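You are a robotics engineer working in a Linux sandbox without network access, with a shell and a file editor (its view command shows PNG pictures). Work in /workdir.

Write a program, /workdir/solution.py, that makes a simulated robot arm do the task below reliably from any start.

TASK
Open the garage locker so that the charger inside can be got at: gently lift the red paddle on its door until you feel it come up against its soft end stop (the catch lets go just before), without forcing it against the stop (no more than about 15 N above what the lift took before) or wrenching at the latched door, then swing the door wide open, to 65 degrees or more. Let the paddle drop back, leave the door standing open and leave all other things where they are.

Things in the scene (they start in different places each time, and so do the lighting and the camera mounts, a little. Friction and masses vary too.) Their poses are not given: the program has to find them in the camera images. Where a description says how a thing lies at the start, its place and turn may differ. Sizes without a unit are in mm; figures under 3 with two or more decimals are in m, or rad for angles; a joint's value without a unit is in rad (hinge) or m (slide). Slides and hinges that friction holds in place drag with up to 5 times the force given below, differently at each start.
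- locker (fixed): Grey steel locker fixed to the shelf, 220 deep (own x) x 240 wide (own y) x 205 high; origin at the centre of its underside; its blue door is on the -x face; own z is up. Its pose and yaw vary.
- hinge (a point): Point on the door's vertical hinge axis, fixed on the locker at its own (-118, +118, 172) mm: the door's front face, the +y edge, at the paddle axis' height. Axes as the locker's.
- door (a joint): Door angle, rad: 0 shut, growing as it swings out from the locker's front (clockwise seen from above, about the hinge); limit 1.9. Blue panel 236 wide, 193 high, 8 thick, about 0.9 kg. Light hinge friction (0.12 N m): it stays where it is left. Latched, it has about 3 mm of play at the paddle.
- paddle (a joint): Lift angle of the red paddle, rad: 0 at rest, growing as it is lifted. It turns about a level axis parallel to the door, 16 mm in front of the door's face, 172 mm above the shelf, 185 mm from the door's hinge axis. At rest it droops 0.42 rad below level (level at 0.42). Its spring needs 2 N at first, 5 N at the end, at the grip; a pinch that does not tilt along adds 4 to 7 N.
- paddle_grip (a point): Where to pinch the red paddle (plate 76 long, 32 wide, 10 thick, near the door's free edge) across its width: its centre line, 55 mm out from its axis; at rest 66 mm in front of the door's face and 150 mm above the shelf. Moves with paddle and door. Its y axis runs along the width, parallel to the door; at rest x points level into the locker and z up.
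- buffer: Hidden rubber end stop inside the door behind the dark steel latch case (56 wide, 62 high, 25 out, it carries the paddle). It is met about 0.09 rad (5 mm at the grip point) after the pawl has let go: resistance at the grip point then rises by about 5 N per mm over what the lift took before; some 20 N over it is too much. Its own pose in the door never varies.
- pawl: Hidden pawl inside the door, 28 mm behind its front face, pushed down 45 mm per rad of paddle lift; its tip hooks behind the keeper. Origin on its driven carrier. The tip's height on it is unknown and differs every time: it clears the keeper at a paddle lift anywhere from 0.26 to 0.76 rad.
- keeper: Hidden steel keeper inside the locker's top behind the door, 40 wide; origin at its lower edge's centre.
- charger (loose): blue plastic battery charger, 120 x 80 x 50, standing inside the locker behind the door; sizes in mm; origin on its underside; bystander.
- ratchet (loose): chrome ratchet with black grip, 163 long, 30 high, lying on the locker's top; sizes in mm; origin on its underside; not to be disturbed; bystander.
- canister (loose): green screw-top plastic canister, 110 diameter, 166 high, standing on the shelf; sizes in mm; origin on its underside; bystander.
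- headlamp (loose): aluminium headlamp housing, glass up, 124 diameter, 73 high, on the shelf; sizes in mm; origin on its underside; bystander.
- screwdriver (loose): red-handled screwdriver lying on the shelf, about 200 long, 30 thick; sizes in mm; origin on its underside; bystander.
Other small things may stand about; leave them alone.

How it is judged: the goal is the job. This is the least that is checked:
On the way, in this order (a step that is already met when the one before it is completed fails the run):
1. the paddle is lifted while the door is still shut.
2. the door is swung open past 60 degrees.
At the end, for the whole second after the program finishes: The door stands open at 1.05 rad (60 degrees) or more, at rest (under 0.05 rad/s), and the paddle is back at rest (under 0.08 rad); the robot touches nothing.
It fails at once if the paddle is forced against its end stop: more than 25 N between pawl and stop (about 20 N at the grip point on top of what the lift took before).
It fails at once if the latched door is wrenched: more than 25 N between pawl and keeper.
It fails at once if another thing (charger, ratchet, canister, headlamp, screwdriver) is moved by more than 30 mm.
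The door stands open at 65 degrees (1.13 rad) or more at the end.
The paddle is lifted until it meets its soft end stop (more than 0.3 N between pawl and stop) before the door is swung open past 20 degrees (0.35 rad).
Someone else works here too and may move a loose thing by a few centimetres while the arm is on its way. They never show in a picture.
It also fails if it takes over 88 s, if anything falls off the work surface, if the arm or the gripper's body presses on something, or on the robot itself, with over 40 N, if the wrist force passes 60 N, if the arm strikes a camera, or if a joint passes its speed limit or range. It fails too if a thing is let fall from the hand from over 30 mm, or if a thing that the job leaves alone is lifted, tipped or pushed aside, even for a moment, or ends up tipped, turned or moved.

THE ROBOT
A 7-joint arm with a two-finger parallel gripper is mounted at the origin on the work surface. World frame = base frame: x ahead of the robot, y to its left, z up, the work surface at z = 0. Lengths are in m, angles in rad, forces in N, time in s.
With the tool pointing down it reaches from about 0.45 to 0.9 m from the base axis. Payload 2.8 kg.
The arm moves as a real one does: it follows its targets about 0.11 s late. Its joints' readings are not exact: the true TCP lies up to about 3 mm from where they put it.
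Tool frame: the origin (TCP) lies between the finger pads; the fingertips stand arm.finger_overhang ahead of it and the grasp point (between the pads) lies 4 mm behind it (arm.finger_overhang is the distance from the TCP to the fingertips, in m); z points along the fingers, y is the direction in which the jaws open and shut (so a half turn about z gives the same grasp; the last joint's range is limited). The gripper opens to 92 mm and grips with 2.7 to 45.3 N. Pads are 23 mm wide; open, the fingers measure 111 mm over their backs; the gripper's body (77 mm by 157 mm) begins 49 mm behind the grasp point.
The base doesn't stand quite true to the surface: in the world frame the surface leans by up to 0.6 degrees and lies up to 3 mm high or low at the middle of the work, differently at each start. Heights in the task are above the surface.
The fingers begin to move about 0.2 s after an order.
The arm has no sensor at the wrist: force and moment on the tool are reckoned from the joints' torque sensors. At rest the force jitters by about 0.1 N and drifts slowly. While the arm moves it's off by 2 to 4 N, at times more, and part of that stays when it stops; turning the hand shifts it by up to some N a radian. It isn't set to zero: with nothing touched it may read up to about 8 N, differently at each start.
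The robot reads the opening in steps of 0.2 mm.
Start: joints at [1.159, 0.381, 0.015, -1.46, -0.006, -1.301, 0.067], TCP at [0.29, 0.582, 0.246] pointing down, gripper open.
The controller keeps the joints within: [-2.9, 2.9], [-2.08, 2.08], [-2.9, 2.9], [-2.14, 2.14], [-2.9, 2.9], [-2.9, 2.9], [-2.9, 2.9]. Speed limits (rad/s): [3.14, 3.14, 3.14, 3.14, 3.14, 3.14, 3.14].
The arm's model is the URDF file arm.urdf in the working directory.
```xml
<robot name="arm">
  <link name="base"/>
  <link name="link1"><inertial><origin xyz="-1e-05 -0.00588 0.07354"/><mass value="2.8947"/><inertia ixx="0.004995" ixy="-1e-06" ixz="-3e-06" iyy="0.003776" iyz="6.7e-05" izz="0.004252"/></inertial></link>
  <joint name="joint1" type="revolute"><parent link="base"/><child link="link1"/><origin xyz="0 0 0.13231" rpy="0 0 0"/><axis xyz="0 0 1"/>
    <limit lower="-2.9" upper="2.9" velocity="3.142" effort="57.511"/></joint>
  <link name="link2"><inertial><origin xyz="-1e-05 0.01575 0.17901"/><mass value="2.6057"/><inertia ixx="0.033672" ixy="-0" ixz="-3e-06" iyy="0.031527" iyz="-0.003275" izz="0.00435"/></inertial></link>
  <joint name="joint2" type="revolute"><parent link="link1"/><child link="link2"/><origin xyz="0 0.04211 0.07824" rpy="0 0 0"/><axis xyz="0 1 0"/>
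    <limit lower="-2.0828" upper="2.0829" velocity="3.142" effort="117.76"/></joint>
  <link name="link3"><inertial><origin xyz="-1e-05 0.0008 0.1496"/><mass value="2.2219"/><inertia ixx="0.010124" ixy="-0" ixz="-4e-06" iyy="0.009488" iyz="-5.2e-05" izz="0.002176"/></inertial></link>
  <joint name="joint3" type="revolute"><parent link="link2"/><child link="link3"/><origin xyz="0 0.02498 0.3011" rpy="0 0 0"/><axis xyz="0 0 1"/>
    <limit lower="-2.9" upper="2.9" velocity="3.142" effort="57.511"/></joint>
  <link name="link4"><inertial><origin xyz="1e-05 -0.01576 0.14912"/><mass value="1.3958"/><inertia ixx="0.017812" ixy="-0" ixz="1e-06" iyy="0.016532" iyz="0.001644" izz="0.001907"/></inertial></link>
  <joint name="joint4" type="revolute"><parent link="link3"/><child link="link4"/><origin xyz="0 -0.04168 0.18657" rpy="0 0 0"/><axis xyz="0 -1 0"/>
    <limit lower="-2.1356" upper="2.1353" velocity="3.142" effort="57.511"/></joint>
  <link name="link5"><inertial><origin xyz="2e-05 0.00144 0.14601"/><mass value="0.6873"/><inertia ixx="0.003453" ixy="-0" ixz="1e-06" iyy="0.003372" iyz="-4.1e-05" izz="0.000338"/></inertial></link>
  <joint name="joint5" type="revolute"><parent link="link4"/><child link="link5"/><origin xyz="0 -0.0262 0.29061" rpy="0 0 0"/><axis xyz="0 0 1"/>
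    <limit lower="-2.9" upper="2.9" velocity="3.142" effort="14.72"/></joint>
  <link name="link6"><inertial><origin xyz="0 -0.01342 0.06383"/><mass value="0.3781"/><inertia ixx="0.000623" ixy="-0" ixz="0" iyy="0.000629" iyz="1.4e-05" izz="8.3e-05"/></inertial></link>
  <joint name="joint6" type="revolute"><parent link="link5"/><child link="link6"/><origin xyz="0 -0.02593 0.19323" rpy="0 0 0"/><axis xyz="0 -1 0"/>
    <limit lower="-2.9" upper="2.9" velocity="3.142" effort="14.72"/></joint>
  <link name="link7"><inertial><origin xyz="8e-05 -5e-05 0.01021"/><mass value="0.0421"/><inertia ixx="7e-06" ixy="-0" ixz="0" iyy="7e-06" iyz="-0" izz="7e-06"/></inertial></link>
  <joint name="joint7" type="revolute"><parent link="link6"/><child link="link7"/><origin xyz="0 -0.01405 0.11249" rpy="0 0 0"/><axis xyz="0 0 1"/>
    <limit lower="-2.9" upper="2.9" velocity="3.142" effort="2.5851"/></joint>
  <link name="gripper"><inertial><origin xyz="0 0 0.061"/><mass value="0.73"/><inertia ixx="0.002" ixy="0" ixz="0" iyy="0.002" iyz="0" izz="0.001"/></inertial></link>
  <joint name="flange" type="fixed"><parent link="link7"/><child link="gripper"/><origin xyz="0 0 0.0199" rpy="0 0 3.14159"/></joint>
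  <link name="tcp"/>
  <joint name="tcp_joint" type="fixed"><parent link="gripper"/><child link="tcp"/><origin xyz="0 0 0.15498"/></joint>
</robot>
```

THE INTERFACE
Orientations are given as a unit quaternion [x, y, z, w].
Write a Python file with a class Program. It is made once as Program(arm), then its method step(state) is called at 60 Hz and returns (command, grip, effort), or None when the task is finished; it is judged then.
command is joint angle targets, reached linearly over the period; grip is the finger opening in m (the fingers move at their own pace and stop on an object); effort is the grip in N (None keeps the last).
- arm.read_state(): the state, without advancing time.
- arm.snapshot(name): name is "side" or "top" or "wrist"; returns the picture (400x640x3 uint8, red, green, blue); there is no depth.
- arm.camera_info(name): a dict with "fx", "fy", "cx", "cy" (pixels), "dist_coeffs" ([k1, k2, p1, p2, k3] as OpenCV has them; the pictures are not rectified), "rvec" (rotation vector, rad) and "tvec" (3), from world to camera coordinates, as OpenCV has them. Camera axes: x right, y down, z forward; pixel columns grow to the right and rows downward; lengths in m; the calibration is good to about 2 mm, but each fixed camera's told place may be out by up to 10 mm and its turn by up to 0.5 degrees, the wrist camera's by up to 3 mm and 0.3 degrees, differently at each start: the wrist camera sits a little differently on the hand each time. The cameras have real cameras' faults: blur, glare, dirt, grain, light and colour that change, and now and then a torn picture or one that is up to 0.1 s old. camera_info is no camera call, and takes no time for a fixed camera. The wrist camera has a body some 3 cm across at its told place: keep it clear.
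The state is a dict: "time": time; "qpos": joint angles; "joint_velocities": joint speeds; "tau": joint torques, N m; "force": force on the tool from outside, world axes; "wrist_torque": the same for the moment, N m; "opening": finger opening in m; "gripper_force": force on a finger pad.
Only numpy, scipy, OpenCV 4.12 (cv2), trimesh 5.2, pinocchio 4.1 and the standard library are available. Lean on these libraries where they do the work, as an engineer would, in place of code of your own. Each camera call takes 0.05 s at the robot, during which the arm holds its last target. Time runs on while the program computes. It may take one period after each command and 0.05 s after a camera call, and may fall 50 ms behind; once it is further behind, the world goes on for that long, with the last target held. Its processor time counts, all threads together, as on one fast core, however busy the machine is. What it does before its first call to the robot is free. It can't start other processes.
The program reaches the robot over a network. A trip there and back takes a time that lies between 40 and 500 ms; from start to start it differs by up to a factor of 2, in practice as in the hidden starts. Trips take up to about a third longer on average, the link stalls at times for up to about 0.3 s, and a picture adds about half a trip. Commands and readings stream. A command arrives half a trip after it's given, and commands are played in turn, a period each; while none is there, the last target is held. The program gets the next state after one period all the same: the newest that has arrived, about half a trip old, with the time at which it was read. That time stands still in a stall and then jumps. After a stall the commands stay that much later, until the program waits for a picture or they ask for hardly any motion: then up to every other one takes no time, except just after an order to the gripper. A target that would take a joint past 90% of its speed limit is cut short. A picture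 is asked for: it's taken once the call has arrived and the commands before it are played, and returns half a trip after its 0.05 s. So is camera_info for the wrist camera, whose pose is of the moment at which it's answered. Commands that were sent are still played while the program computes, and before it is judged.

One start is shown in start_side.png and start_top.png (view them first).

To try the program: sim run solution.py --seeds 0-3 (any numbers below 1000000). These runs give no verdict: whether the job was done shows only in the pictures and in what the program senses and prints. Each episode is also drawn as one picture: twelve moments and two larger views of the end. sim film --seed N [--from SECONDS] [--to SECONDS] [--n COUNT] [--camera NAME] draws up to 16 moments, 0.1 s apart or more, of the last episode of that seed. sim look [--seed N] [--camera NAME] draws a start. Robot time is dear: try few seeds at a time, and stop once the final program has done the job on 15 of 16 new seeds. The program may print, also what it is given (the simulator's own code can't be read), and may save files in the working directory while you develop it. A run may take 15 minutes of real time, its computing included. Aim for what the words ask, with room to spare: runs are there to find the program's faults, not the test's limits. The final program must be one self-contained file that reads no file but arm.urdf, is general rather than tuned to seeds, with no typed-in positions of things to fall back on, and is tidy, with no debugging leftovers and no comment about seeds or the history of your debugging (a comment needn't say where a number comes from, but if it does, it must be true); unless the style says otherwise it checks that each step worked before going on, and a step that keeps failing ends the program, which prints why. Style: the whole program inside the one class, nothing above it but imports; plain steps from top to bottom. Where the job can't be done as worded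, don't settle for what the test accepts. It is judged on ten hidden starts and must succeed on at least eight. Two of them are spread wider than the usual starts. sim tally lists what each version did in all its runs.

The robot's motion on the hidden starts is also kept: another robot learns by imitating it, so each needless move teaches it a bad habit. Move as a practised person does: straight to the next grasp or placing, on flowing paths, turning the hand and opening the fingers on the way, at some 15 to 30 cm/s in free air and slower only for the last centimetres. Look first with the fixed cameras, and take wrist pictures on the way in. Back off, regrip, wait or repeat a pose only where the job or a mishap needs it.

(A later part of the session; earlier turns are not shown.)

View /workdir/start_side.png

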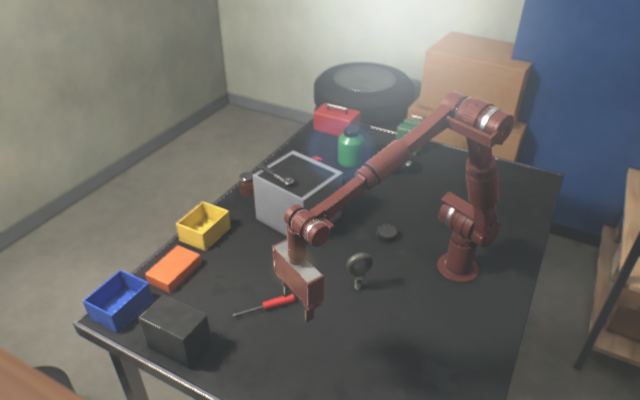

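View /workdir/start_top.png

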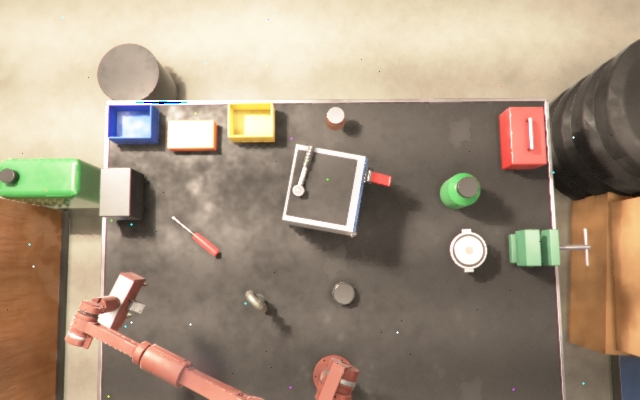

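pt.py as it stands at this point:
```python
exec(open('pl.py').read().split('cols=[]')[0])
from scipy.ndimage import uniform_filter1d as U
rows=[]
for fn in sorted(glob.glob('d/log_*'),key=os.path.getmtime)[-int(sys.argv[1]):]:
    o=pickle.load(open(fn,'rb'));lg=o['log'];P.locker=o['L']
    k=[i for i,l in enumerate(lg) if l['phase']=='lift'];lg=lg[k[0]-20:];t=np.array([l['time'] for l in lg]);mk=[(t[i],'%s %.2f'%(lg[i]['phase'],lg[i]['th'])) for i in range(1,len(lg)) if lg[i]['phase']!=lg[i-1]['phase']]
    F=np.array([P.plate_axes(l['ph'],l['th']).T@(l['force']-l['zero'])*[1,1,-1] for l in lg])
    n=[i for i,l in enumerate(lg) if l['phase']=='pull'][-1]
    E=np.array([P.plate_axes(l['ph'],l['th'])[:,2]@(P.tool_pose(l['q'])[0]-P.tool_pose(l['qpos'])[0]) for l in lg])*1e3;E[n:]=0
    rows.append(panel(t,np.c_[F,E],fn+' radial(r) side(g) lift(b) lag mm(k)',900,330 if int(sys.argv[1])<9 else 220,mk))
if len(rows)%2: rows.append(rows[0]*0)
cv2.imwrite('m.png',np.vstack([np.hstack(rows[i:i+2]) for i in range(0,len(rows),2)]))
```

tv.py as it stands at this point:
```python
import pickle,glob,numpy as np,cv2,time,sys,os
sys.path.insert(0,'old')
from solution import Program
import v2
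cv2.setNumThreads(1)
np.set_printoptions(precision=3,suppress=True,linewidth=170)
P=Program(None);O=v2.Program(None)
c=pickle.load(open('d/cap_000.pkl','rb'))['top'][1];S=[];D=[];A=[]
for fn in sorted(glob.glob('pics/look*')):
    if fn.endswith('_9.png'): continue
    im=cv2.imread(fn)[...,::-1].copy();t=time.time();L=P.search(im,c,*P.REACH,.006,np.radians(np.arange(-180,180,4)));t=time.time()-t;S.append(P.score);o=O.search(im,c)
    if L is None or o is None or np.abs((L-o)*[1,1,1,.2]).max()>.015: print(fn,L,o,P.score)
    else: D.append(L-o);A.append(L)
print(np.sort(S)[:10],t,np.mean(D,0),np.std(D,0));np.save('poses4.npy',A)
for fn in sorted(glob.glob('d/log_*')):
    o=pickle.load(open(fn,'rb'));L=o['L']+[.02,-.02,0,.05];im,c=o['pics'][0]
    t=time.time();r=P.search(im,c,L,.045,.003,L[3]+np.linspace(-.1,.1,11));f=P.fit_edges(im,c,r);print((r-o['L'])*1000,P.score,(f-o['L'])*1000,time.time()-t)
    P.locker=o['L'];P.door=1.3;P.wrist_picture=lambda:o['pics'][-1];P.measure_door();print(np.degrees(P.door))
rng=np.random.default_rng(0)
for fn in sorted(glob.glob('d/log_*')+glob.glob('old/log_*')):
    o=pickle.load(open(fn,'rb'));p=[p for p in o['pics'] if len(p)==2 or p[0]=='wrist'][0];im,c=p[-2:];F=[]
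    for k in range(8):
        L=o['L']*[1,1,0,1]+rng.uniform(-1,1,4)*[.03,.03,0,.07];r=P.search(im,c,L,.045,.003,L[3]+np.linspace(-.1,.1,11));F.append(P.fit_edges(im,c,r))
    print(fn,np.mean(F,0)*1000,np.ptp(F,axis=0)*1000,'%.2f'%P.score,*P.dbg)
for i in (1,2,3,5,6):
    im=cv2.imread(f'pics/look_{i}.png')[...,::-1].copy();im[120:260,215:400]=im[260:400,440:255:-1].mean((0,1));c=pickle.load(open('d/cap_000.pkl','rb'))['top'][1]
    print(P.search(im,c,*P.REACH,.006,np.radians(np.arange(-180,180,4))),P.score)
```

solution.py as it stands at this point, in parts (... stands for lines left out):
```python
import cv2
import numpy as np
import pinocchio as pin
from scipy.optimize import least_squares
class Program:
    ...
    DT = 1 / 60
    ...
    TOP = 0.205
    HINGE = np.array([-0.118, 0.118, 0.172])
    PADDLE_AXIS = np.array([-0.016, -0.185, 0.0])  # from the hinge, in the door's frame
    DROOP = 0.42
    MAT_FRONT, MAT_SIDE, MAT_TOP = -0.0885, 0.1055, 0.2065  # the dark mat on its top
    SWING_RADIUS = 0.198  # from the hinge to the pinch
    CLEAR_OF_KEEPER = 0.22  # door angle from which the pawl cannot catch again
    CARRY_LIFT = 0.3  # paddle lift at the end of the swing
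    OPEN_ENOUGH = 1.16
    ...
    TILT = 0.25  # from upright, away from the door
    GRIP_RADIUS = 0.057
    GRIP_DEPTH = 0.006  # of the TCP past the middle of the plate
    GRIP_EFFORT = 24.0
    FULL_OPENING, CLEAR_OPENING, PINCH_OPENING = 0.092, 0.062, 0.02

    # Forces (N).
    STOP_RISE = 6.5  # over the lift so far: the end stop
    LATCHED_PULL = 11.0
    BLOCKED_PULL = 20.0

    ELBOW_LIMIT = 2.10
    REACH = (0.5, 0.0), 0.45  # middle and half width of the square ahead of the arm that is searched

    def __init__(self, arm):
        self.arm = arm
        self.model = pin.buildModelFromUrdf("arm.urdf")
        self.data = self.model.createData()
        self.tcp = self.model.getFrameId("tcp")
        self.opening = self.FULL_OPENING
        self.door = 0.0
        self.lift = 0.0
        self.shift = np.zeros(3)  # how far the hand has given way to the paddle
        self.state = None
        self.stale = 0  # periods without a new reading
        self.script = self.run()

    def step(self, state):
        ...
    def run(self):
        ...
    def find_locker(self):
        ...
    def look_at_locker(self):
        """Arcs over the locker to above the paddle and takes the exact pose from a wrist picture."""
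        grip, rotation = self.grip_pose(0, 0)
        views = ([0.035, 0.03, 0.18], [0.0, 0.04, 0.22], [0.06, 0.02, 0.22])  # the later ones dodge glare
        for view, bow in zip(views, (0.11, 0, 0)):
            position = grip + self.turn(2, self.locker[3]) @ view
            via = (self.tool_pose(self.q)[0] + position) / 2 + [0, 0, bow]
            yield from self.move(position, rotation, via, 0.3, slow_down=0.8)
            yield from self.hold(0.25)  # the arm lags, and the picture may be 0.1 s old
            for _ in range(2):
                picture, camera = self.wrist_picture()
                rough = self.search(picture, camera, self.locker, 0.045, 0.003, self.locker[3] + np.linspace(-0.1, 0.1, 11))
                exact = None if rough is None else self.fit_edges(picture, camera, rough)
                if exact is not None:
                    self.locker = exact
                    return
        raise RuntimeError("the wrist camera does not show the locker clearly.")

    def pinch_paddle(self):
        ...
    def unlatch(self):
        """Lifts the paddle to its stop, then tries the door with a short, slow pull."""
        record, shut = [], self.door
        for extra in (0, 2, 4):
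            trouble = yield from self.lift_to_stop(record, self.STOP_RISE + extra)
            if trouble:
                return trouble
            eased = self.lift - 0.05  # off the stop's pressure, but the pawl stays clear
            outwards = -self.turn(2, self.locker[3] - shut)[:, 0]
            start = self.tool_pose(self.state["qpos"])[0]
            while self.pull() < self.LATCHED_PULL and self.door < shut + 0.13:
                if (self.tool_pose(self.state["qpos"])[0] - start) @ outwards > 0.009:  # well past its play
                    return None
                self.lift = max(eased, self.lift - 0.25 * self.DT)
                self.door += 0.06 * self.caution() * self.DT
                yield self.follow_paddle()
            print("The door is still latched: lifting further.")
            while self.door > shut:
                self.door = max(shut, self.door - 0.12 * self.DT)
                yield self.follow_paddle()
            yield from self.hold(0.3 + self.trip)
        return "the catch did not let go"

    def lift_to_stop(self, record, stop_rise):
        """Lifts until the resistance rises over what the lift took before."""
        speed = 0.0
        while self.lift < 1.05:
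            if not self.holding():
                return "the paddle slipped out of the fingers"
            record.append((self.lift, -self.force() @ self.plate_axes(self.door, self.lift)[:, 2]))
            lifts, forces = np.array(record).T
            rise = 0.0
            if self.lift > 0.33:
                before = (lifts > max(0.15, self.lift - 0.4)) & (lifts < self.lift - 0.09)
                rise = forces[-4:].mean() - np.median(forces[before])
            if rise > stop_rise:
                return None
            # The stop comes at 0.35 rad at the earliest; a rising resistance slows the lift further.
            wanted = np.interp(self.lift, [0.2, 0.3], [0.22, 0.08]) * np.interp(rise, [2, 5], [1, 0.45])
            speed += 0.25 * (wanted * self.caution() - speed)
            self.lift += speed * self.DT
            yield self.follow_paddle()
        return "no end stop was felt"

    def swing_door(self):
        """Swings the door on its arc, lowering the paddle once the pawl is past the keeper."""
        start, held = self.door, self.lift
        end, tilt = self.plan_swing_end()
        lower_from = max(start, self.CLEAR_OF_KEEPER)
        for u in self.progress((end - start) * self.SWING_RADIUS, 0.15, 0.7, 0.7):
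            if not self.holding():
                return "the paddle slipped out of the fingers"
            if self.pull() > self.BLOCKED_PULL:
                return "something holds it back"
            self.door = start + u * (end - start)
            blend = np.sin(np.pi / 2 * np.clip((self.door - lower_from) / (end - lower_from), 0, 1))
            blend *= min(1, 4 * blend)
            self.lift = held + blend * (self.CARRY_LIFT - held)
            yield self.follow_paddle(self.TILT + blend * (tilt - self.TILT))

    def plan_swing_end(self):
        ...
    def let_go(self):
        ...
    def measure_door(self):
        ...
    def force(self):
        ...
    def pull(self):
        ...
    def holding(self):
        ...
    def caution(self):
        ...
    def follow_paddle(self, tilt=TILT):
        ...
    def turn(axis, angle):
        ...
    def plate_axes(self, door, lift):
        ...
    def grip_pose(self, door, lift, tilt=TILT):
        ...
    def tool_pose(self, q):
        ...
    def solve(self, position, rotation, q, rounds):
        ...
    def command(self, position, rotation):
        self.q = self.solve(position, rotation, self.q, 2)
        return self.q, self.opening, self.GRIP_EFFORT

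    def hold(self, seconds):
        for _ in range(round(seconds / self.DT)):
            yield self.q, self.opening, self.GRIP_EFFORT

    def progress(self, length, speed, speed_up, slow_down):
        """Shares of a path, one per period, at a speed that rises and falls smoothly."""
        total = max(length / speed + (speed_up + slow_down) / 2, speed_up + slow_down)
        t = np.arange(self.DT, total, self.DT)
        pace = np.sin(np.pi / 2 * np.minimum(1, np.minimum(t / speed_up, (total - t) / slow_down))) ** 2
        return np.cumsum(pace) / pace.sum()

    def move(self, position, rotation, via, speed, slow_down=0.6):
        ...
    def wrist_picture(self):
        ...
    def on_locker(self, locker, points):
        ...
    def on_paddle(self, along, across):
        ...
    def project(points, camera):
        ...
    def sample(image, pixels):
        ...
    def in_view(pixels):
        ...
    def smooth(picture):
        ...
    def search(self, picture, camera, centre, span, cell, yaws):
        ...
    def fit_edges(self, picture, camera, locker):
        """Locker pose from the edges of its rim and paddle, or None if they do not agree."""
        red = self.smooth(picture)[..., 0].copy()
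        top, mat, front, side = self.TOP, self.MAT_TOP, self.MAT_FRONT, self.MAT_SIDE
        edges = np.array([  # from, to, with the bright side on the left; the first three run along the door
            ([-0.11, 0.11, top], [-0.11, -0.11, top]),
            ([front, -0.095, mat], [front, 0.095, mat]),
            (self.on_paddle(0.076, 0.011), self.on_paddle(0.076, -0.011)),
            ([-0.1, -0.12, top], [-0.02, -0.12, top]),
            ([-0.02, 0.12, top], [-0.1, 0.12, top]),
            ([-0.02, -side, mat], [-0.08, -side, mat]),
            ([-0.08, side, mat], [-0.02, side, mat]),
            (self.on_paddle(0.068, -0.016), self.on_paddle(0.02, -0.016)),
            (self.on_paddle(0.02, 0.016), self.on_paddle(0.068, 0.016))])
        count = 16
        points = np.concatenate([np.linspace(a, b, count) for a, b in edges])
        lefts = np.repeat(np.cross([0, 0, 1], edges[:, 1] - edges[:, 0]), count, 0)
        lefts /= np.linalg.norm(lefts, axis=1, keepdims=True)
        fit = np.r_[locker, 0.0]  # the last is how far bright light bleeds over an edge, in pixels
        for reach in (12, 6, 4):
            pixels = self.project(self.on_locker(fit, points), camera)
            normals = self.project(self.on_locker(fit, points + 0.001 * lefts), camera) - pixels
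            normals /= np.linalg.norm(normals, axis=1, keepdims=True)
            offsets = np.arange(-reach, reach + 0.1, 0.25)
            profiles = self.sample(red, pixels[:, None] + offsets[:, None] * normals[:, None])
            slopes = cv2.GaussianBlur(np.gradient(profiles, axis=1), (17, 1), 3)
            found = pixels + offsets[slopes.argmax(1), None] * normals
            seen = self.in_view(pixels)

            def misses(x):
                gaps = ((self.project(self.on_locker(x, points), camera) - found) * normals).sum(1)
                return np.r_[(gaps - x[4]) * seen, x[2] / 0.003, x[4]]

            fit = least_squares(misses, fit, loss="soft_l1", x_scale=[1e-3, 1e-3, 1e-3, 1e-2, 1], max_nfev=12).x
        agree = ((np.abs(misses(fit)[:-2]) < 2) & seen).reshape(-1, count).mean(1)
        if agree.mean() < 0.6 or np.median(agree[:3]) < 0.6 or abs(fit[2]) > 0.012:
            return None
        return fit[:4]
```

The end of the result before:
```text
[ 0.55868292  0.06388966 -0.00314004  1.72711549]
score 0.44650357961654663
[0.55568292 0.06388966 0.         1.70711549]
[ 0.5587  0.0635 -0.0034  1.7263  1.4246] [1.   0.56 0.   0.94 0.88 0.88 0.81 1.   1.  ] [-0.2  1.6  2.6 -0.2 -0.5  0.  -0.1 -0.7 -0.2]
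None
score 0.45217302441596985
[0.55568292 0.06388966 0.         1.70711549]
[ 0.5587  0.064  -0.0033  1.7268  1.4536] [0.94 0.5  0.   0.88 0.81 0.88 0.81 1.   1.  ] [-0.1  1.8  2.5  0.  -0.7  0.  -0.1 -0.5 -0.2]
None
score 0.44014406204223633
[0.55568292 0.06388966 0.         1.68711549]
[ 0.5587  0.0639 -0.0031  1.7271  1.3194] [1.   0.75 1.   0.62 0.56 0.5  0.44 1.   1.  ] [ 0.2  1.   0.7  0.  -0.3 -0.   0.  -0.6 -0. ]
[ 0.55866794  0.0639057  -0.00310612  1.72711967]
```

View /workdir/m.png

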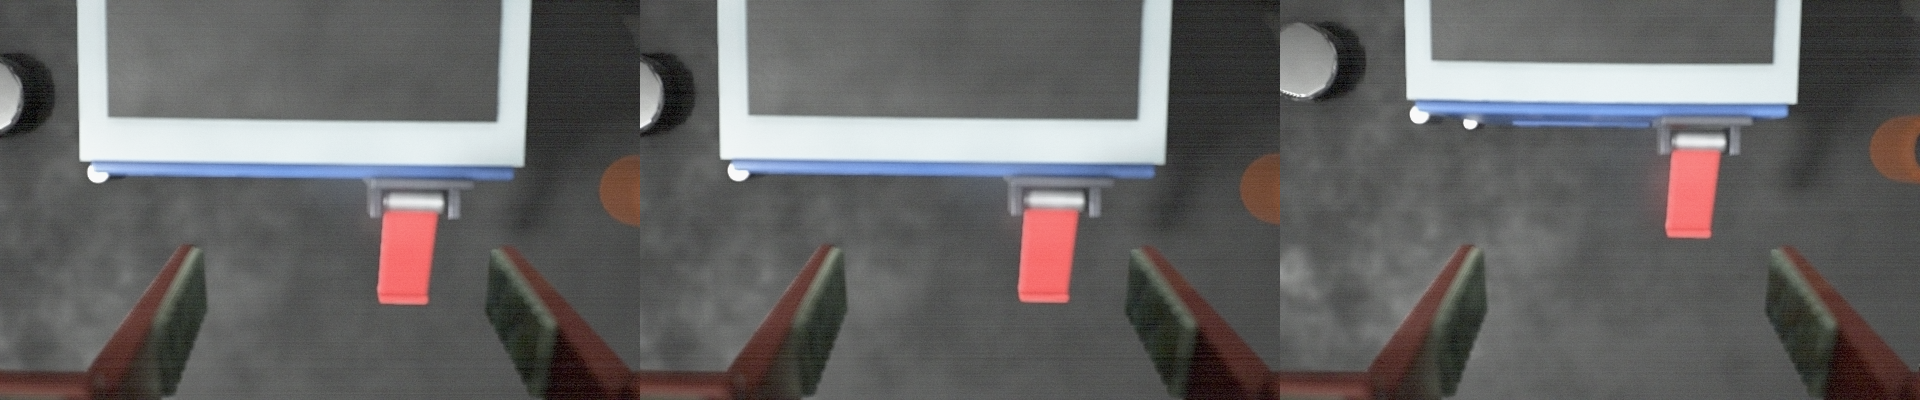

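```bash
cd /workdir; python3 - <<'E'
s=open('solution.py').read()
def rep(a,b):
    global s
    assert s.count(a)==1,a
    s=s.replace(a,b)
rep("(12, 6, 4)","(12, 8, 8)");rep("[:-2]) < 2)","[:-2]) < 3.2)");rep("-0.0885,","-0.088,")
rep("            eased = self.lift - 0.05  # off the stop's pressure, but the pawl stays clear\n",
'''            # Ease back to where the stop began: no pressure on it, yet the pawl stays clear.
            onset = max(lift for lift, force in record if force < record[-1][1] - 4.5) - 0.03
            eased = np.clip(onset, self.lift - 0.09, self.lift - 0.05)
''')
rep("onset = max(lift for lift, force in record if force < record[-1][1] - 4.5) - 0.03","onset = max((lift for lift, force in record if force < record[-1][1] - 4.5), default=0) - 0.03")
rep("self.door += 0.06 * self.caution()","self.door += self.TRIAL_SPEED / self.SWING_RADIUS * self.caution()")
rep("    ELBOW_LIMIT =","    TRIAL_SPEED = 0.012  # m/s, of the first pull at the door\n    ELBOW_LIMIT =")
rep("while self.lift < 1.05","while self.lift < 1.12")
rep("0.15, 0.7, 0.7):","0.16, 0.7, 0.7, entry_speed=self.TRIAL_SPEED):")
rep('''(end - lower_from), 0, 1))
            blend *= min(1, 4 * blend)
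''','''(end - lower_from), 0, 1)) ** 2
''')
rep("speed_up, slow_down):","speed_up, slow_down, entry_speed=0.0):")
rep("        return np.cumsum(pace)","        pace = np.maximum(pace, (t < speed_up) * entry_speed / speed)\n        return np.cumsum(pace)")
open('solution.py','w').write(s)
E
cat > tr.py <<'E'
import numpy as np
from solution import Program
P=Program(None);R=[]
for L in np.load('poses4.npy'):
    P.locker=L;P.q=np.array([1.159,.381,.015,-1.46,-.006,-1.301,.067]);P.door=0;P.force_zero=np.zeros(3);P.trip=.06;P.state=dict(force=np.zeros(3),opening=.032)
    g,r=P.grip_pose(0,0);p=g+P.turn(2,L[3])@[.035,.03,.18];Q=[c[0] for c in P.move(p,r,(P.tool_pose(P.q)[0]+p)/2+[0,0,.11],.3,.8)]
    X=np.array([P.tool_pose(q)[0] for q in Q]);loc=(X-L[:3])@P.turn(2,L[3]);near=(abs(loc[:,0])<.18)&(abs(loc[:,1])<.19)
    P.lift=.36;P.door=.06;P.q=P.solve(*P.grip_pose(.06,.36),P.q,10);pl=P.plan_swing_end();S=np.array([c[0] for c in P.swing_door()])
    R.append([*pl,abs(S[:,3]).max(),abs(np.diff(S,axis=0)).max()*60,abs(np.diff(Q,axis=0)).max()*60,abs(np.r_[Q,S][:,6]).max(),X[near,2].min(),np.linalg.norm(np.diff(X,axis=0),axis=1).max()*60])
R=np.array(R);np.set_printoptions(precision=3,suppress=True);print(R.min(0),R.max(0),np.unique(R[:,0],return_counts=True),np.sort(R[:,2])[-5:])
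E
python3 tr.py
cat solution.py wrap.txt > dev.py; cat >> dev.py <<'E'
_Q=Program
class Program(_Q):
    faked=False
    def lift_to_stop(s,record,rise):
        if not s.faked: s.faked=True;rise=-50
        return (yield from _Q.lift_to_stop(s,record,rise))
E
sim run dev.py --seeds 10,116 | grep -v drawn; python3 pt.py 2
```

View /workdir/m.png

```text
[ 1.23  -0.2    1.578  0.54   0.656  1.29   0.309  0.314] [1.33  0.25  2.104 1.233 1.368 2.195 0.323 0.333] (array([1.23, 1.28, 1.33]), array([  7,  26, 162])) [2.1   2.1   2.1   2.1   2.104]
seed 10: ran (24.08 s)
  peaks (forces smoothed over 0.04 s; joint_speed as a share of its limit): {'wrist_N': 21.29, 'joint_speed': 0.29}
  printed:
    stop at 0.00 t=6.3
    The door is still latched: lifting further.
    stop at 0.76 t=17.5
    plan [1.33 0.1 ] =76 deg
    Done: the door stands open at 73 degrees.
    d/log_639566.pkl [0.6396, 0.0314, -0.0003, 1.2154] trip 0.083 pics 2 shift [ 2.5  0.2 -0. ]
seed 116: ran (22.67 s)
  peaks (forces smoothed over 0.04 s; joint_speed as a share of its limit): {'wrist_N': 21.71, 'joint_speed': 0.27}
  printed:
    stop at 0.00 t=5.9
    The door is still latched: lifting further.
    stop at 0.67 t=16.2
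    plan [1.33 0.25] =76 deg
    Done: the door stands open at 75 degrees.
    d/log_593245.pkl [0.5932, 0.1781, 0.0031, 1.6513] trip 0.083 pics 2 shift [ 1.6 -0.1 -0. ]
2 run
```

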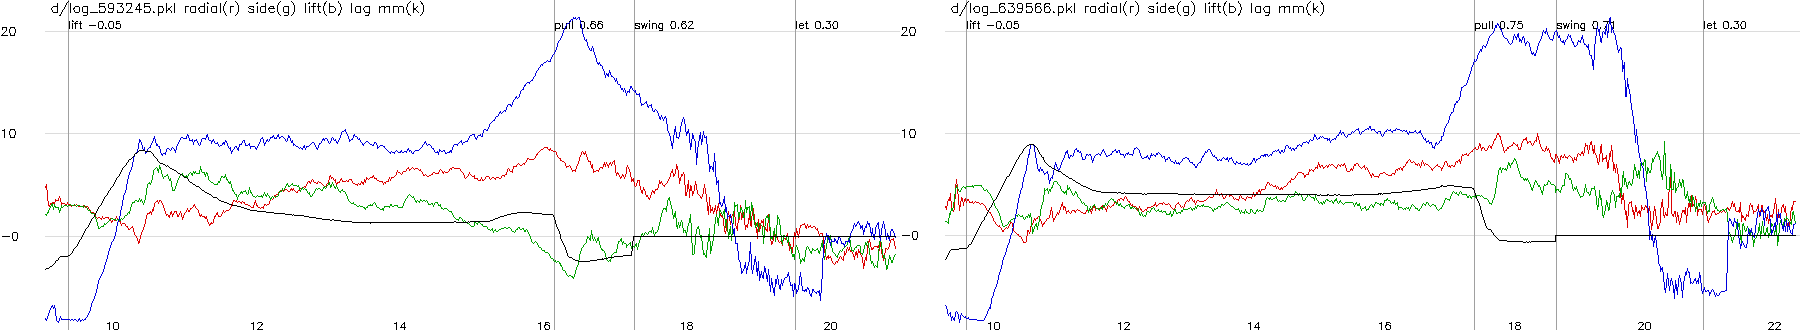

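```bash
cd /workdir; python3 - <<'E'
import pickle,numpy as np
from solution import Program
P=Program(None)
for fn in ['d/log_593245.pkl','d/log_639566.pkl']:
    o=pickle.load(open(fn,'rb'));print('latched pull peak',max((l['force']-l['zero'])@P.turn(2,o['L'][3])[:,0] for l in o['log'] if l['phase']=='pull' and l['th']<.1))
s=open('solution.py').read()
def rep(a,b):
    global s
    assert s.count(a)==1,a
    s=s.replace(a,b)
i=s.index("            # Ease back to where");j=s.index("            outwards =")
s=s[:i]+"            eased = self.lift - 0.08  # about where the stop began: unloaded, yet the pawl stays clear\n"+s[j:]
rep("via, 0.3, slow_down","via, 0.28, slow_down")
rep('''                rise = forces[-4:].mean() - np.median(forces[before])
            if rise > stop_rise:
                return None
''','''                plateau = np.median(forces[before])
                rise = forces[-4:].mean() - plateau
                if rise > stop_rise:
                    print(f"End stop felt at {self.lift:.2f} rad; the lift took {plateau:.1f} N before.")
                    return None
''')
rep("        self.state = None\n","        self.state = None\n        self.q = None  # the last joint target\n        self.locker = None  # x, y, z, yaw\n")
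open('solution.py','w').write(s)
E
cat solution.py
```

```text
latched pull peak 11.404177056234179
latched pull peak 11.517598330116689
import cv2
import numpy as np
import pinocchio as pin
from scipy.optimize import least_squares


class Program:
    """Finds the locker, lifts its paddle to the soft stop and swings the door open."""

    DT = 1 / 60

    # The locker in its own frame (m, rad).
    TOP = 0.205
    HINGE = np.array([-0.118, 0.118, 0.172])
    PADDLE_AXIS = np.array([-0.016, -0.185, 0.0])  # from the hinge, in the door's frame
    DROOP = 0.42
    MAT_FRONT, MAT_SIDE, MAT_TOP = -0.088, 0.1055, 0.2065  # the dark mat on its top
    SWING_RADIUS = 0.198  # from the hinge to the pinch
    CLEAR_OF_KEEPER = 0.22  # door angle from which the pawl cannot catch again
    CARRY_LIFT = 0.3  # paddle lift at the end of the swing
    OPEN_ENOUGH = 1.16

    # The pinch: a finger on either long edge. The hand keeps its tilt while the paddle turns between
    # the pads: their drag then is steady, and the force reading does not drift with the hand's turn.
    TILT = 0.25  # from upright, away from the door
    GRIP_RADIUS = 0.057
    GRIP_DEPTH = 0.006  # of the TCP past the middle of the plate
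    GRIP_EFFORT = 24.0
    FULL_OPENING, CLEAR_OPENING, PINCH_OPENING = 0.092, 0.062, 0.02

    # Forces (N).
    STOP_RISE = 6.5  # over the lift so far: the end stop
    LATCHED_PULL = 11.0
    BLOCKED_PULL = 20.0

    TRIAL_SPEED = 0.012  # m/s, of the first pull at the door
    ELBOW_LIMIT = 2.10
    REACH = (0.5, 0.0), 0.45  # middle and half width of the square ahead of the arm that is searched

    def __init__(self, arm):
        self.arm = arm
        self.model = pin.buildModelFromUrdf("arm.urdf")
        self.data = self.model.createData()
        self.tcp = self.model.getFrameId("tcp")
        self.opening = self.FULL_OPENING
        self.door = 0.0
        self.lift = 0.0
        self.shift = np.zeros(3)  # how far the hand has given way to the paddle
        self.state = None
        self.q = None  # the last joint target
        self.locker = None  # x, y, z, yaw
        self.stale = 0  # periods without a new reading
        self.script = self.run()

    def step(self, state):
        self.stale = self.stale + 1 if self.state and state["time"] == self.state["time"] else 0
        self.state = state
        try:
            return next(self.script, None)
        except RuntimeError as failure:
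            print("Giving up:", failure)
            return None

    # ------------------------------------------------------------------- the job

    def run(self):
        self.q = self.state["qpos"].copy()
        self.find_locker()
        yield from self.look_at_locker()
        for _ in range(3):
            trouble = yield from self.pinch_paddle()
            if not trouble and self.door < self.CLEAR_OF_KEEPER:
                trouble = yield from self.unlatch()
            if not trouble:
                trouble = yield from self.swing_door()
            yield from self.let_go()
            self.measure_door()
            if self.door >= self.OPEN_ENOUGH:
                print(f"Done: the door stands open at {np.degrees(self.door):.0f} degrees.")
                return
            print(f"The door is only at {np.degrees(self.door):.0f} degrees: {trouble or 'it did not follow'}.")
            if self.state["time"] > 60:
                break
        raise RuntimeError("the door would not open.")

    def find_locker(self):
        """Rough locker pose from the top camera; also the link's delay and the wrist camera's mount."""
        asked = self.arm.read_state()["time"]
        self.wrist = self.arm.camera_info("wrist")
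        state = self.arm.read_state()
        self.trip = state["time"] - asked
        world_to_camera = pin.SE3(pin.exp3(np.asarray(self.wrist["rvec"])), np.asarray(self.wrist["tvec"]))
        position, rotation = self.tool_pose(state["qpos"])
        self.tool_to_camera = world_to_camera * pin.SE3(rotation, position)
        for _ in range(5):
            picture, camera = self.arm.snapshot("top"), self.arm.camera_info("top")
            self.locker = self.search(picture, camera, *self.REACH, 0.006, np.radians(np.arange(-180, 180, 4)))
            if self.locker is not None:
                return
        raise RuntimeError("the top camera does not show the locker.")

    def look_at_locker(self):
        """Arcs over the locker to above the paddle and takes the exact pose from a wrist picture."""
        grip, rotation = self.grip_pose(0, 0)
        views = ([0.035, 0.03, 0.18], [0.0, 0.04, 0.22], [0.06, 0.02, 0.22])  # the later ones dodge glare
        for view, bow in zip(views, (0.11, 0, 0)):
            position = grip + self.turn(2, self.locker[3]) @ view
            via = (self.tool_pose(self.q)[0] + position) / 2 + [0, 0, bow]
            yield from self.move(position, rotation, via, 0.28, slow_down=0.8)
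            yield from self.hold(0.25)  # the arm lags, and the picture may be 0.1 s old
            for _ in range(2):
                picture, camera = self.wrist_picture()
                rough = self.search(picture, camera, self.locker, 0.045, 0.003, self.locker[3] + np.linspace(-0.1, 0.1, 11))
                exact = None if rough is None else self.fit_edges(picture, camera, rough)
                if exact is not None:
                    self.locker = exact
                    return
        raise RuntimeError("the wrist camera does not show the locker clearly.")

    def pinch_paddle(self):
        """Comes down astride the paddle and closes on it. Like the next steps, returns what went wrong."""
        self.lift = 0.0
        self.opening = self.CLEAR_OPENING
        position, rotation = self.grip_pose(self.door, 0)
        via = np.r_[position[:2], (position[2] + self.tool_pose(self.q)[0][2]) / 2]
        yield from self.move(position, rotation, via, 0.22, slow_down=0.8)
        self.opening = self.PINCH_OPENING
        free_forces = [self.state["force"]]
        for _ in range(round(2.5 / self.DT)):
            if self.state["opening"] > 0.045:
                free_forces.append(self.state["force"])
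            if self.state["gripper_force"] > self.GRIP_EFFORT / 2 and self.state["opening"] < 0.04:
                break
            yield from self.hold(self.DT)
        self.force_zero = np.mean(free_forces[-4:], axis=0)
        yield from self.hold(0.1)
        if not self.holding():
            return "the fingers did not close on the paddle"
        # The closing fingers have drawn the hand towards the paddle's middle: follow them.
        drawn = (self.tool_pose(self.state["qpos"])[0] - position) @ rotation[:, 1]
        for _ in range(10):
            self.shift += drawn / 10 * rotation[:, 1]
            yield self.follow_paddle()

    def unlatch(self):
        """Lifts the paddle to its stop, then tries the door with a short, slow pull."""
        record, shut = [], self.door
        for extra in (0, 2, 4):
            trouble = yield from self.lift_to_stop(record, self.STOP_RISE + extra)
            if trouble:
                return trouble
            eased = self.lift - 0.08  # about where the stop began: unloaded, yet the pawl stays clear
            outwards = -self.turn(2, self.locker[3] - shut)[:, 0]
            start = self.tool_pose(self.state["qpos"])[0]
            while self.pull() < self.LATCHED_PULL and self.door < shut + 0.13:
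                if (self.tool_pose(self.state["qpos"])[0] - start) @ outwards > 0.009:  # well past its play
                    return None
                self.lift = max(eased, self.lift - 0.25 * self.DT)
                self.door += self.TRIAL_SPEED / self.SWING_RADIUS * self.caution() * self.DT
                yield self.follow_paddle()
            print("The door is still latched: lifting further.")
            while self.door > shut:
                self.door = max(shut, self.door - 0.12 * self.DT)
                yield self.follow_paddle()
            yield from self.hold(0.3 + self.trip)
        return "the catch did not let go"

    def lift_to_stop(self, record, stop_rise):
        """Lifts until the resistance rises over what the lift took before."""
        speed = 0.0
        while self.lift < 1.12:
            if not self.holding():
                return "the paddle slipped out of the fingers"
            record.append((self.lift, -self.force() @ self.plate_axes(self.door, self.lift)[:, 2]))
            lifts, forces = np.array(record).T
            rise = 0.0
            if self.lift > 0.33:
                before = (lifts > max(0.15, self.lift - 0.4)) & (lifts < self.lift - 0.09)
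                plateau = np.median(forces[before])
                rise = forces[-4:].mean() - plateau
                if rise > stop_rise:
                    print(f"End stop felt at {self.lift:.2f} rad; the lift took {plateau:.1f} N before.")
                    return None
            # The stop comes at 0.35 rad at the earliest; a rising resistance slows the lift further.
            wanted = np.interp(self.lift, [0.2, 0.3], [0.22, 0.08]) * np.interp(rise, [2, 5], [1, 0.45])
            speed += 0.25 * (wanted * self.caution() - speed)
            self.lift += speed * self.DT
            yield self.follow_paddle()
        return "no end stop was felt"

    def swing_door(self):
        """Swings the door on its arc, lowering the paddle once the pawl is past the keeper."""
        start, held = self.door, self.lift
        end, tilt = self.plan_swing_end()
        lower_from = max(start, self.CLEAR_OF_KEEPER)
        for u in self.progress((end - start) * self.SWING_RADIUS, 0.16, 0.7, 0.7, entry_speed=self.TRIAL_SPEED):
            if not self.holding():
                return "the paddle slipped out of the fingers"
            if self.pull() > self.BLOCKED_PULL:
                return "something holds it back"
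            self.door = start + u * (end - start)
            blend = np.sin(np.pi / 2 * np.clip((self.door - lower_from) / (end - lower_from), 0, 1)) ** 2
            self.lift = held + blend * (self.CARRY_LIFT - held)
            yield self.follow_paddle(self.TILT + blend * (tilt - self.TILT))

    def plan_swing_end(self):
        """Door angle and hand tilt at the end of the swing.

        The open door brings the hand near the base, where the elbow may run out of travel.
        Tipping the hand towards the door keeps the wrist further out.
        """
        q = self.solve(*self.grip_pose(1.33, self.CARRY_LIFT), self.q, 12)
        for door, least_tilt in ((1.33, 0.0), (1.28, -0.15), (1.23, -0.2)):
            for tilt in np.arange(self.TILT, least_tilt - 0.01, -0.05):
                q = self.solve(*self.grip_pose(door, self.CARRY_LIFT, tilt), q, 3)
                if abs(q[3]) < self.ELBOW_LIMIT:
                    return door, tilt
        return door, tilt

    def let_go(self):
        """Opens the fingers, so that the paddle drops back, and rises clear."""
        self.opening = self.CLEAR_OPENING
        for _ in range(round(2.5 / self.DT)):
            if self.state["opening"] > 0.04:
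                break
            yield from self.hold(self.DT)
        else:
            raise RuntimeError("the fingers do not open.")
        start, rotation = self.tool_pose(self.q)
        end = np.r_[start[:2], self.TOP + 0.04]
        yield from self.move(end, rotation, (start + end) / 2, 0.2, slow_down=0.4)
        yield from self.hold(0.15)

    def measure_door(self):
        """The door angle at which a wrist picture shows the red paddle, at rest."""
        along, across = np.linspace(0.03, 0.07, 5), np.linspace(-0.01, 0.01, 5)
        pairs = np.array(  # just inside and just outside its tip and its long edges
            [(self.on_paddle(0.073, b), self.on_paddle(0.080, b)) for b in across]
            + [(self.on_paddle(a, 0.008 * b), self.on_paddle(a, 0.024 * b)) for a in along for b in (-1, 1)])
        doors = self.door + np.arange(-0.5, 0.3, 0.005)
        points = np.array([self.on_locker(self.locker, self.HINGE + (pairs - self.HINGE) @ self.turn(2, d)) for d in doors])
        for _ in range(2):
            picture, camera = self.wrist_picture()
            colours = self.smooth(picture)
            pixels = self.project(points, camera)
            redness = self.sample(colours[..., 0] - colours[..., 1], pixels.reshape(len(doors), -1, 2))
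            contrast = (redness[:, ::2] - redness[:, 1::2]) * self.in_view(pixels).all(2)
            best = contrast.mean(1).argmax()
            if np.percentile(contrast[best], 25) > 8:
                self.door = doors[best] if doors[best] > 0.03 else 0.0
                return
        print("The wrist camera does not show the paddle: going by how far the hand took the door.")

    # --------------------------------------------------------------------- touch

    def force(self):
        return self.state["force"] - self.force_zero

    def pull(self):
        """Force with which the door resists opening."""
        return self.force() @ self.turn(2, self.locker[3] - self.door)[:, 0]

    def holding(self):
        return 0.027 < self.state["opening"] < 0.037

    def caution(self):
        """Speed factor for moves by feel: less on a slow link, none while it stalls."""
        return 0.0 if self.stale > 3 else min(1.0, 0.35 / (self.trip + 0.15))

    def follow_paddle(self, tilt=TILT):
        """Command for the present door angle and lift, giving way to sideways load on the paddle."""
        across = self.tool_pose(self.q)[1][:, 1]
        load = self.force() @ across
        excess = np.clip(load - np.clip(load, -3, 3), -10, 10)
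        self.shift += 0.0005 * excess * self.caution() * self.DT * across
        return self.command(*self.grip_pose(self.door, self.lift, tilt))

    # ------------------------------------------------------------------ motion

    @staticmethod
    def turn(axis, angle):
        return pin.exp3(np.eye(3)[axis] * angle)

    def plate_axes(self, door, lift):
        """Columns: along the paddle towards its axis, across it, and the way it lifts."""
        return self.turn(2, self.locker[3] - door) @ self.turn(1, lift - self.DROOP)

    def grip_pose(self, door, lift, tilt=TILT):
        """Tool position and rotation on the paddle, with the wrist camera on the door's side."""
        frame = self.turn(2, self.locker[3] - door)
        axis = self.on_locker(self.locker, self.HINGE) + frame @ self.PADDLE_AXIS
        pinch = axis - self.GRIP_RADIUS * self.plate_axes(door, lift)[:, 0] + self.shift
        rotation = frame @ self.turn(1, -tilt) @ np.diag([1.0, -1.0, -1.0])
        return pinch + self.GRIP_DEPTH * rotation[:, 2], rotation

    def tool_pose(self, q):
        pin.framesForwardKinematics(self.model, self.data, q)
        pose = self.data.oMf[self.tcp]
        return pose.translation.copy(), pose.rotation.copy()

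    def solve(self, position, rotation, q, rounds):
        """Inverse kinematics from q with joint 3 held, which keeps the elbow up."""
        q, free = q.copy(), [0, 1, 3, 4, 5, 6]
        for _ in range(rounds):
            here, facing = self.tool_pose(q)
            error = np.r_[position - here, pin.log3(rotation @ facing.T)]
            jacobian = pin.computeFrameJacobian(self.model, self.data, q, self.tcp, pin.LOCAL_WORLD_ALIGNED)[:, free]
            change = np.linalg.solve(jacobian.T @ jacobian + 1e-6 * np.eye(6), jacobian.T @ error)
            q[free] += change / max(1.0, np.abs(change).max() / 0.3)
        return q

    def command(self, position, rotation):
        self.q = self.solve(position, rotation, self.q, 2)
        return self.q, self.opening, self.GRIP_EFFORT

    def hold(self, seconds):
        for _ in range(round(seconds / self.DT)):
            yield self.q, self.opening, self.GRIP_EFFORT

    def progress(self, length, speed, speed_up, slow_down, entry_speed=0.0):
        """Shares of a path, one per period, at a speed that rises and falls smoothly."""
        total = max(length / speed + (speed_up + slow_down) / 2, speed_up + slow_down)
        t = np.arange(self.DT, total, self.DT)
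        pace = np.sin(np.pi / 2 * np.minimum(1, np.minimum(t / speed_up, (total - t) / slow_down))) ** 2
        pace = np.maximum(pace, (t < speed_up) * entry_speed / speed)
        return np.cumsum(pace) / pace.sum()

    def move(self, position, rotation, via, speed, slow_down=0.6):
        """Moves along a curve that bows towards the point via, turning the hand on the way."""
        start, facing = self.tool_pose(self.q)
        twist = pin.log3(rotation @ facing.T)
        for u in self.progress(np.linalg.norm(position - start), speed, 0.4, slow_down):
            point = (1 - u) ** 2 * start + 2 * u * (1 - u) * via + u ** 2 * position
            yield self.command(point, pin.exp3(u * twist) @ facing)

    # ------------------------------------------------------------------ vision

    def wrist_picture(self):
        """A wrist picture, with the camera's pose from the joint readings of that moment."""
        picture = self.arm.snapshot("wrist")
        position, rotation = self.tool_pose(self.arm.read_state()["qpos"])
        pose = self.tool_to_camera * pin.SE3(rotation, position).inverse()
        return picture, {**self.wrist, "rvec": pin.log3(pose.rotation), "tvec": pose.translation.copy()}

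    def on_locker(self, locker, points):
        return points @ self.turn(2, locker[3]).T + locker[:3]

    def on_paddle(self, along, across):
        """A point of the resting paddle's upper face, in the locker's frame."""
        return self.HINGE + self.PADDLE_AXIS + self.turn(1, -self.DROOP) @ [-along, across, 0.005]

    @staticmethod
    def project(points, camera):
        seen = points @ pin.exp3(np.asarray(camera["rvec"])).T + camera["tvec"]
        flat = seen[..., :2] / seen[..., 2:]
        r2 = np.minimum((flat ** 2).sum(-1, keepdims=True), 0.8)
        k1, k2 = camera["dist_coeffs"][:2]
        return flat * (1 + k1 * r2 + k2 * r2 ** 2) * [camera["fx"], camera["fy"]] + [camera["cx"], camera["cy"]]

    @staticmethod
    def sample(image, pixels):
        return cv2.remap(image, pixels.astype(np.float32), None, cv2.INTER_LINEAR, borderMode=cv2.BORDER_REPLICATE)

    @staticmethod
    def in_view(pixels):
        return ((pixels > 6) & (pixels < [634, 394])).all(-1)

    @staticmethod
    def smooth(picture):
        return cv2.GaussianBlur(cv2.medianBlur(picture, 3).astype(np.float32), (0, 0), 0.8)

    def search(self, picture, camera, centre, span, cell, yaws):
        """Rough locker pose (x, y, z, yaw) within span of centre, or None.

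        Matches the bright rim and paddle in a plan view of the red channel, where both stand out
        even when glare has washed out their colour.
        """
        half = round(0.25 / cell)
        steps = np.arange(-half - round(span / cell), half + round(span / cell) + 1) * cell
        x, y = np.meshgrid(centre[0] + steps, centre[1] + steps, indexing="ij")
        pixels = self.project(np.dstack([x, y, np.full(x.shape, self.TOP)]), camera)
        plan = np.log(self.sample(self.smooth(picture)[..., 0].copy(), pixels) + 20)
        narrow = cv2.morphologyEx(plan, cv2.MORPH_TOPHAT, np.ones((round(0.022 / cell) * 2 + 1,) * 2))
        bright = np.clip((narrow - np.median(narrow)) / 0.25, 0, 1) * self.in_view(pixels)

        x, y = np.mgrid[-half:half + 1, -half:half + 1] * cell
        box = (abs(x) <= 0.11) & (abs(y) <= 0.12)
        mat = (x > self.MAT_FRONT) & (x < 0.103) & (abs(y) < self.MAT_SIDE)
        paddle = (abs(x + 0.172) < 0.03) & (abs(y + 0.067) < 0.016)
        shape = (box & ~mat | paddle).astype(np.float32)
        around = cv2.dilate(shape, np.ones((round(0.015 / cell) * 2 + 1,) * 2)) - shape
        template = (shape / shape.sum() - around / around.sum()) * (1 + (x < -0.14))

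        best, best_score = None, 0.3
        for yaw in yaws:
            turned = cv2.warpAffine(template, cv2.getRotationMatrix2D((half, half), np.degrees(yaw), 1), template.shape)
            scores = cv2.matchTemplate(bright.astype(np.float32), turned.astype(np.float32), cv2.TM_CCORR)
            _, score, _, (column, row) = cv2.minMaxLoc(scores)
            if score > best_score:
                best_score = score
                best = np.array([centre[0] + steps[row + half], centre[1] + steps[column + half], 0, yaw])
        return best

    def fit_edges(self, picture, camera, locker):
        """Locker pose from the edges of its rim and paddle, or None if they do not agree."""
        red = self.smooth(picture)[..., 0].copy()
        top, mat, front, side = self.TOP, self.MAT_TOP, self.MAT_FRONT, self.MAT_SIDE
        edges = np.array([  # from, to, with the bright side on the left; the first three run along the door
            ([-0.11, 0.11, top], [-0.11, -0.11, top]),
            ([front, -0.095, mat], [front, 0.095, mat]),
            (self.on_paddle(0.076, 0.011), self.on_paddle(0.076, -0.011)),
            ([-0.1, -0.12, top], [-0.02, -0.12, top]),
            ([-0.02, 0.12, top], [-0.1, 0.12, top]),
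            ([-0.02, -side, mat], [-0.08, -side, mat]),
            ([-0.08, side, mat], [-0.02, side, mat]),
            (self.on_paddle(0.068, -0.016), self.on_paddle(0.02, -0.016)),
            (self.on_paddle(0.02, 0.016), self.on_paddle(0.068, 0.016))])
        count = 16
        points = np.concatenate([np.linspace(a, b, count) for a, b in edges])
        lefts = np.repeat(np.cross([0, 0, 1], edges[:, 1] - edges[:, 0]), count, 0)
        lefts /= np.linalg.norm(lefts, axis=1, keepdims=True)
        fit = np.r_[locker, 0.0]  # the last is how far bright light bleeds over an edge, in pixels
        for reach in (12, 8, 8):
            pixels = self.project(self.on_locker(fit, points), camera)
            normals = self.project(self.on_locker(fit, points + 0.001 * lefts), camera) - pixels
            normals /= np.linalg.norm(normals, axis=1, keepdims=True)
            offsets = np.arange(-reach, reach + 0.1, 0.25)
            profiles = self.sample(red, pixels[:, None] + offsets[:, None] * normals[:, None])
            slopes = cv2.GaussianBlur(np.gradient(profiles, axis=1), (17, 1), 3)
            found = pixels + offsets[slopes.argmax(1), None] * normals
            seen = self.in_view(pixels)

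            def misses(x):
                gaps = ((self.project(self.on_locker(x, points), camera) - found) * normals).sum(1)
                return np.r_[(gaps - x[4]) * seen, x[2] / 0.003, x[4]]

            fit = least_squares(misses, fit, loss="soft_l1", x_scale=[1e-3, 1e-3, 1e-3, 1e-2, 1], max_nfev=12).x
        agree = ((np.abs(misses(fit)[:-2]) < 3.2) & seen).reshape(-1, count).mean(1)
        if agree.mean() < 0.6 or np.median(agree[:3]) < 0.6 or abs(fit[2]) > 0.012:
            return None
        return fit[:4]
```

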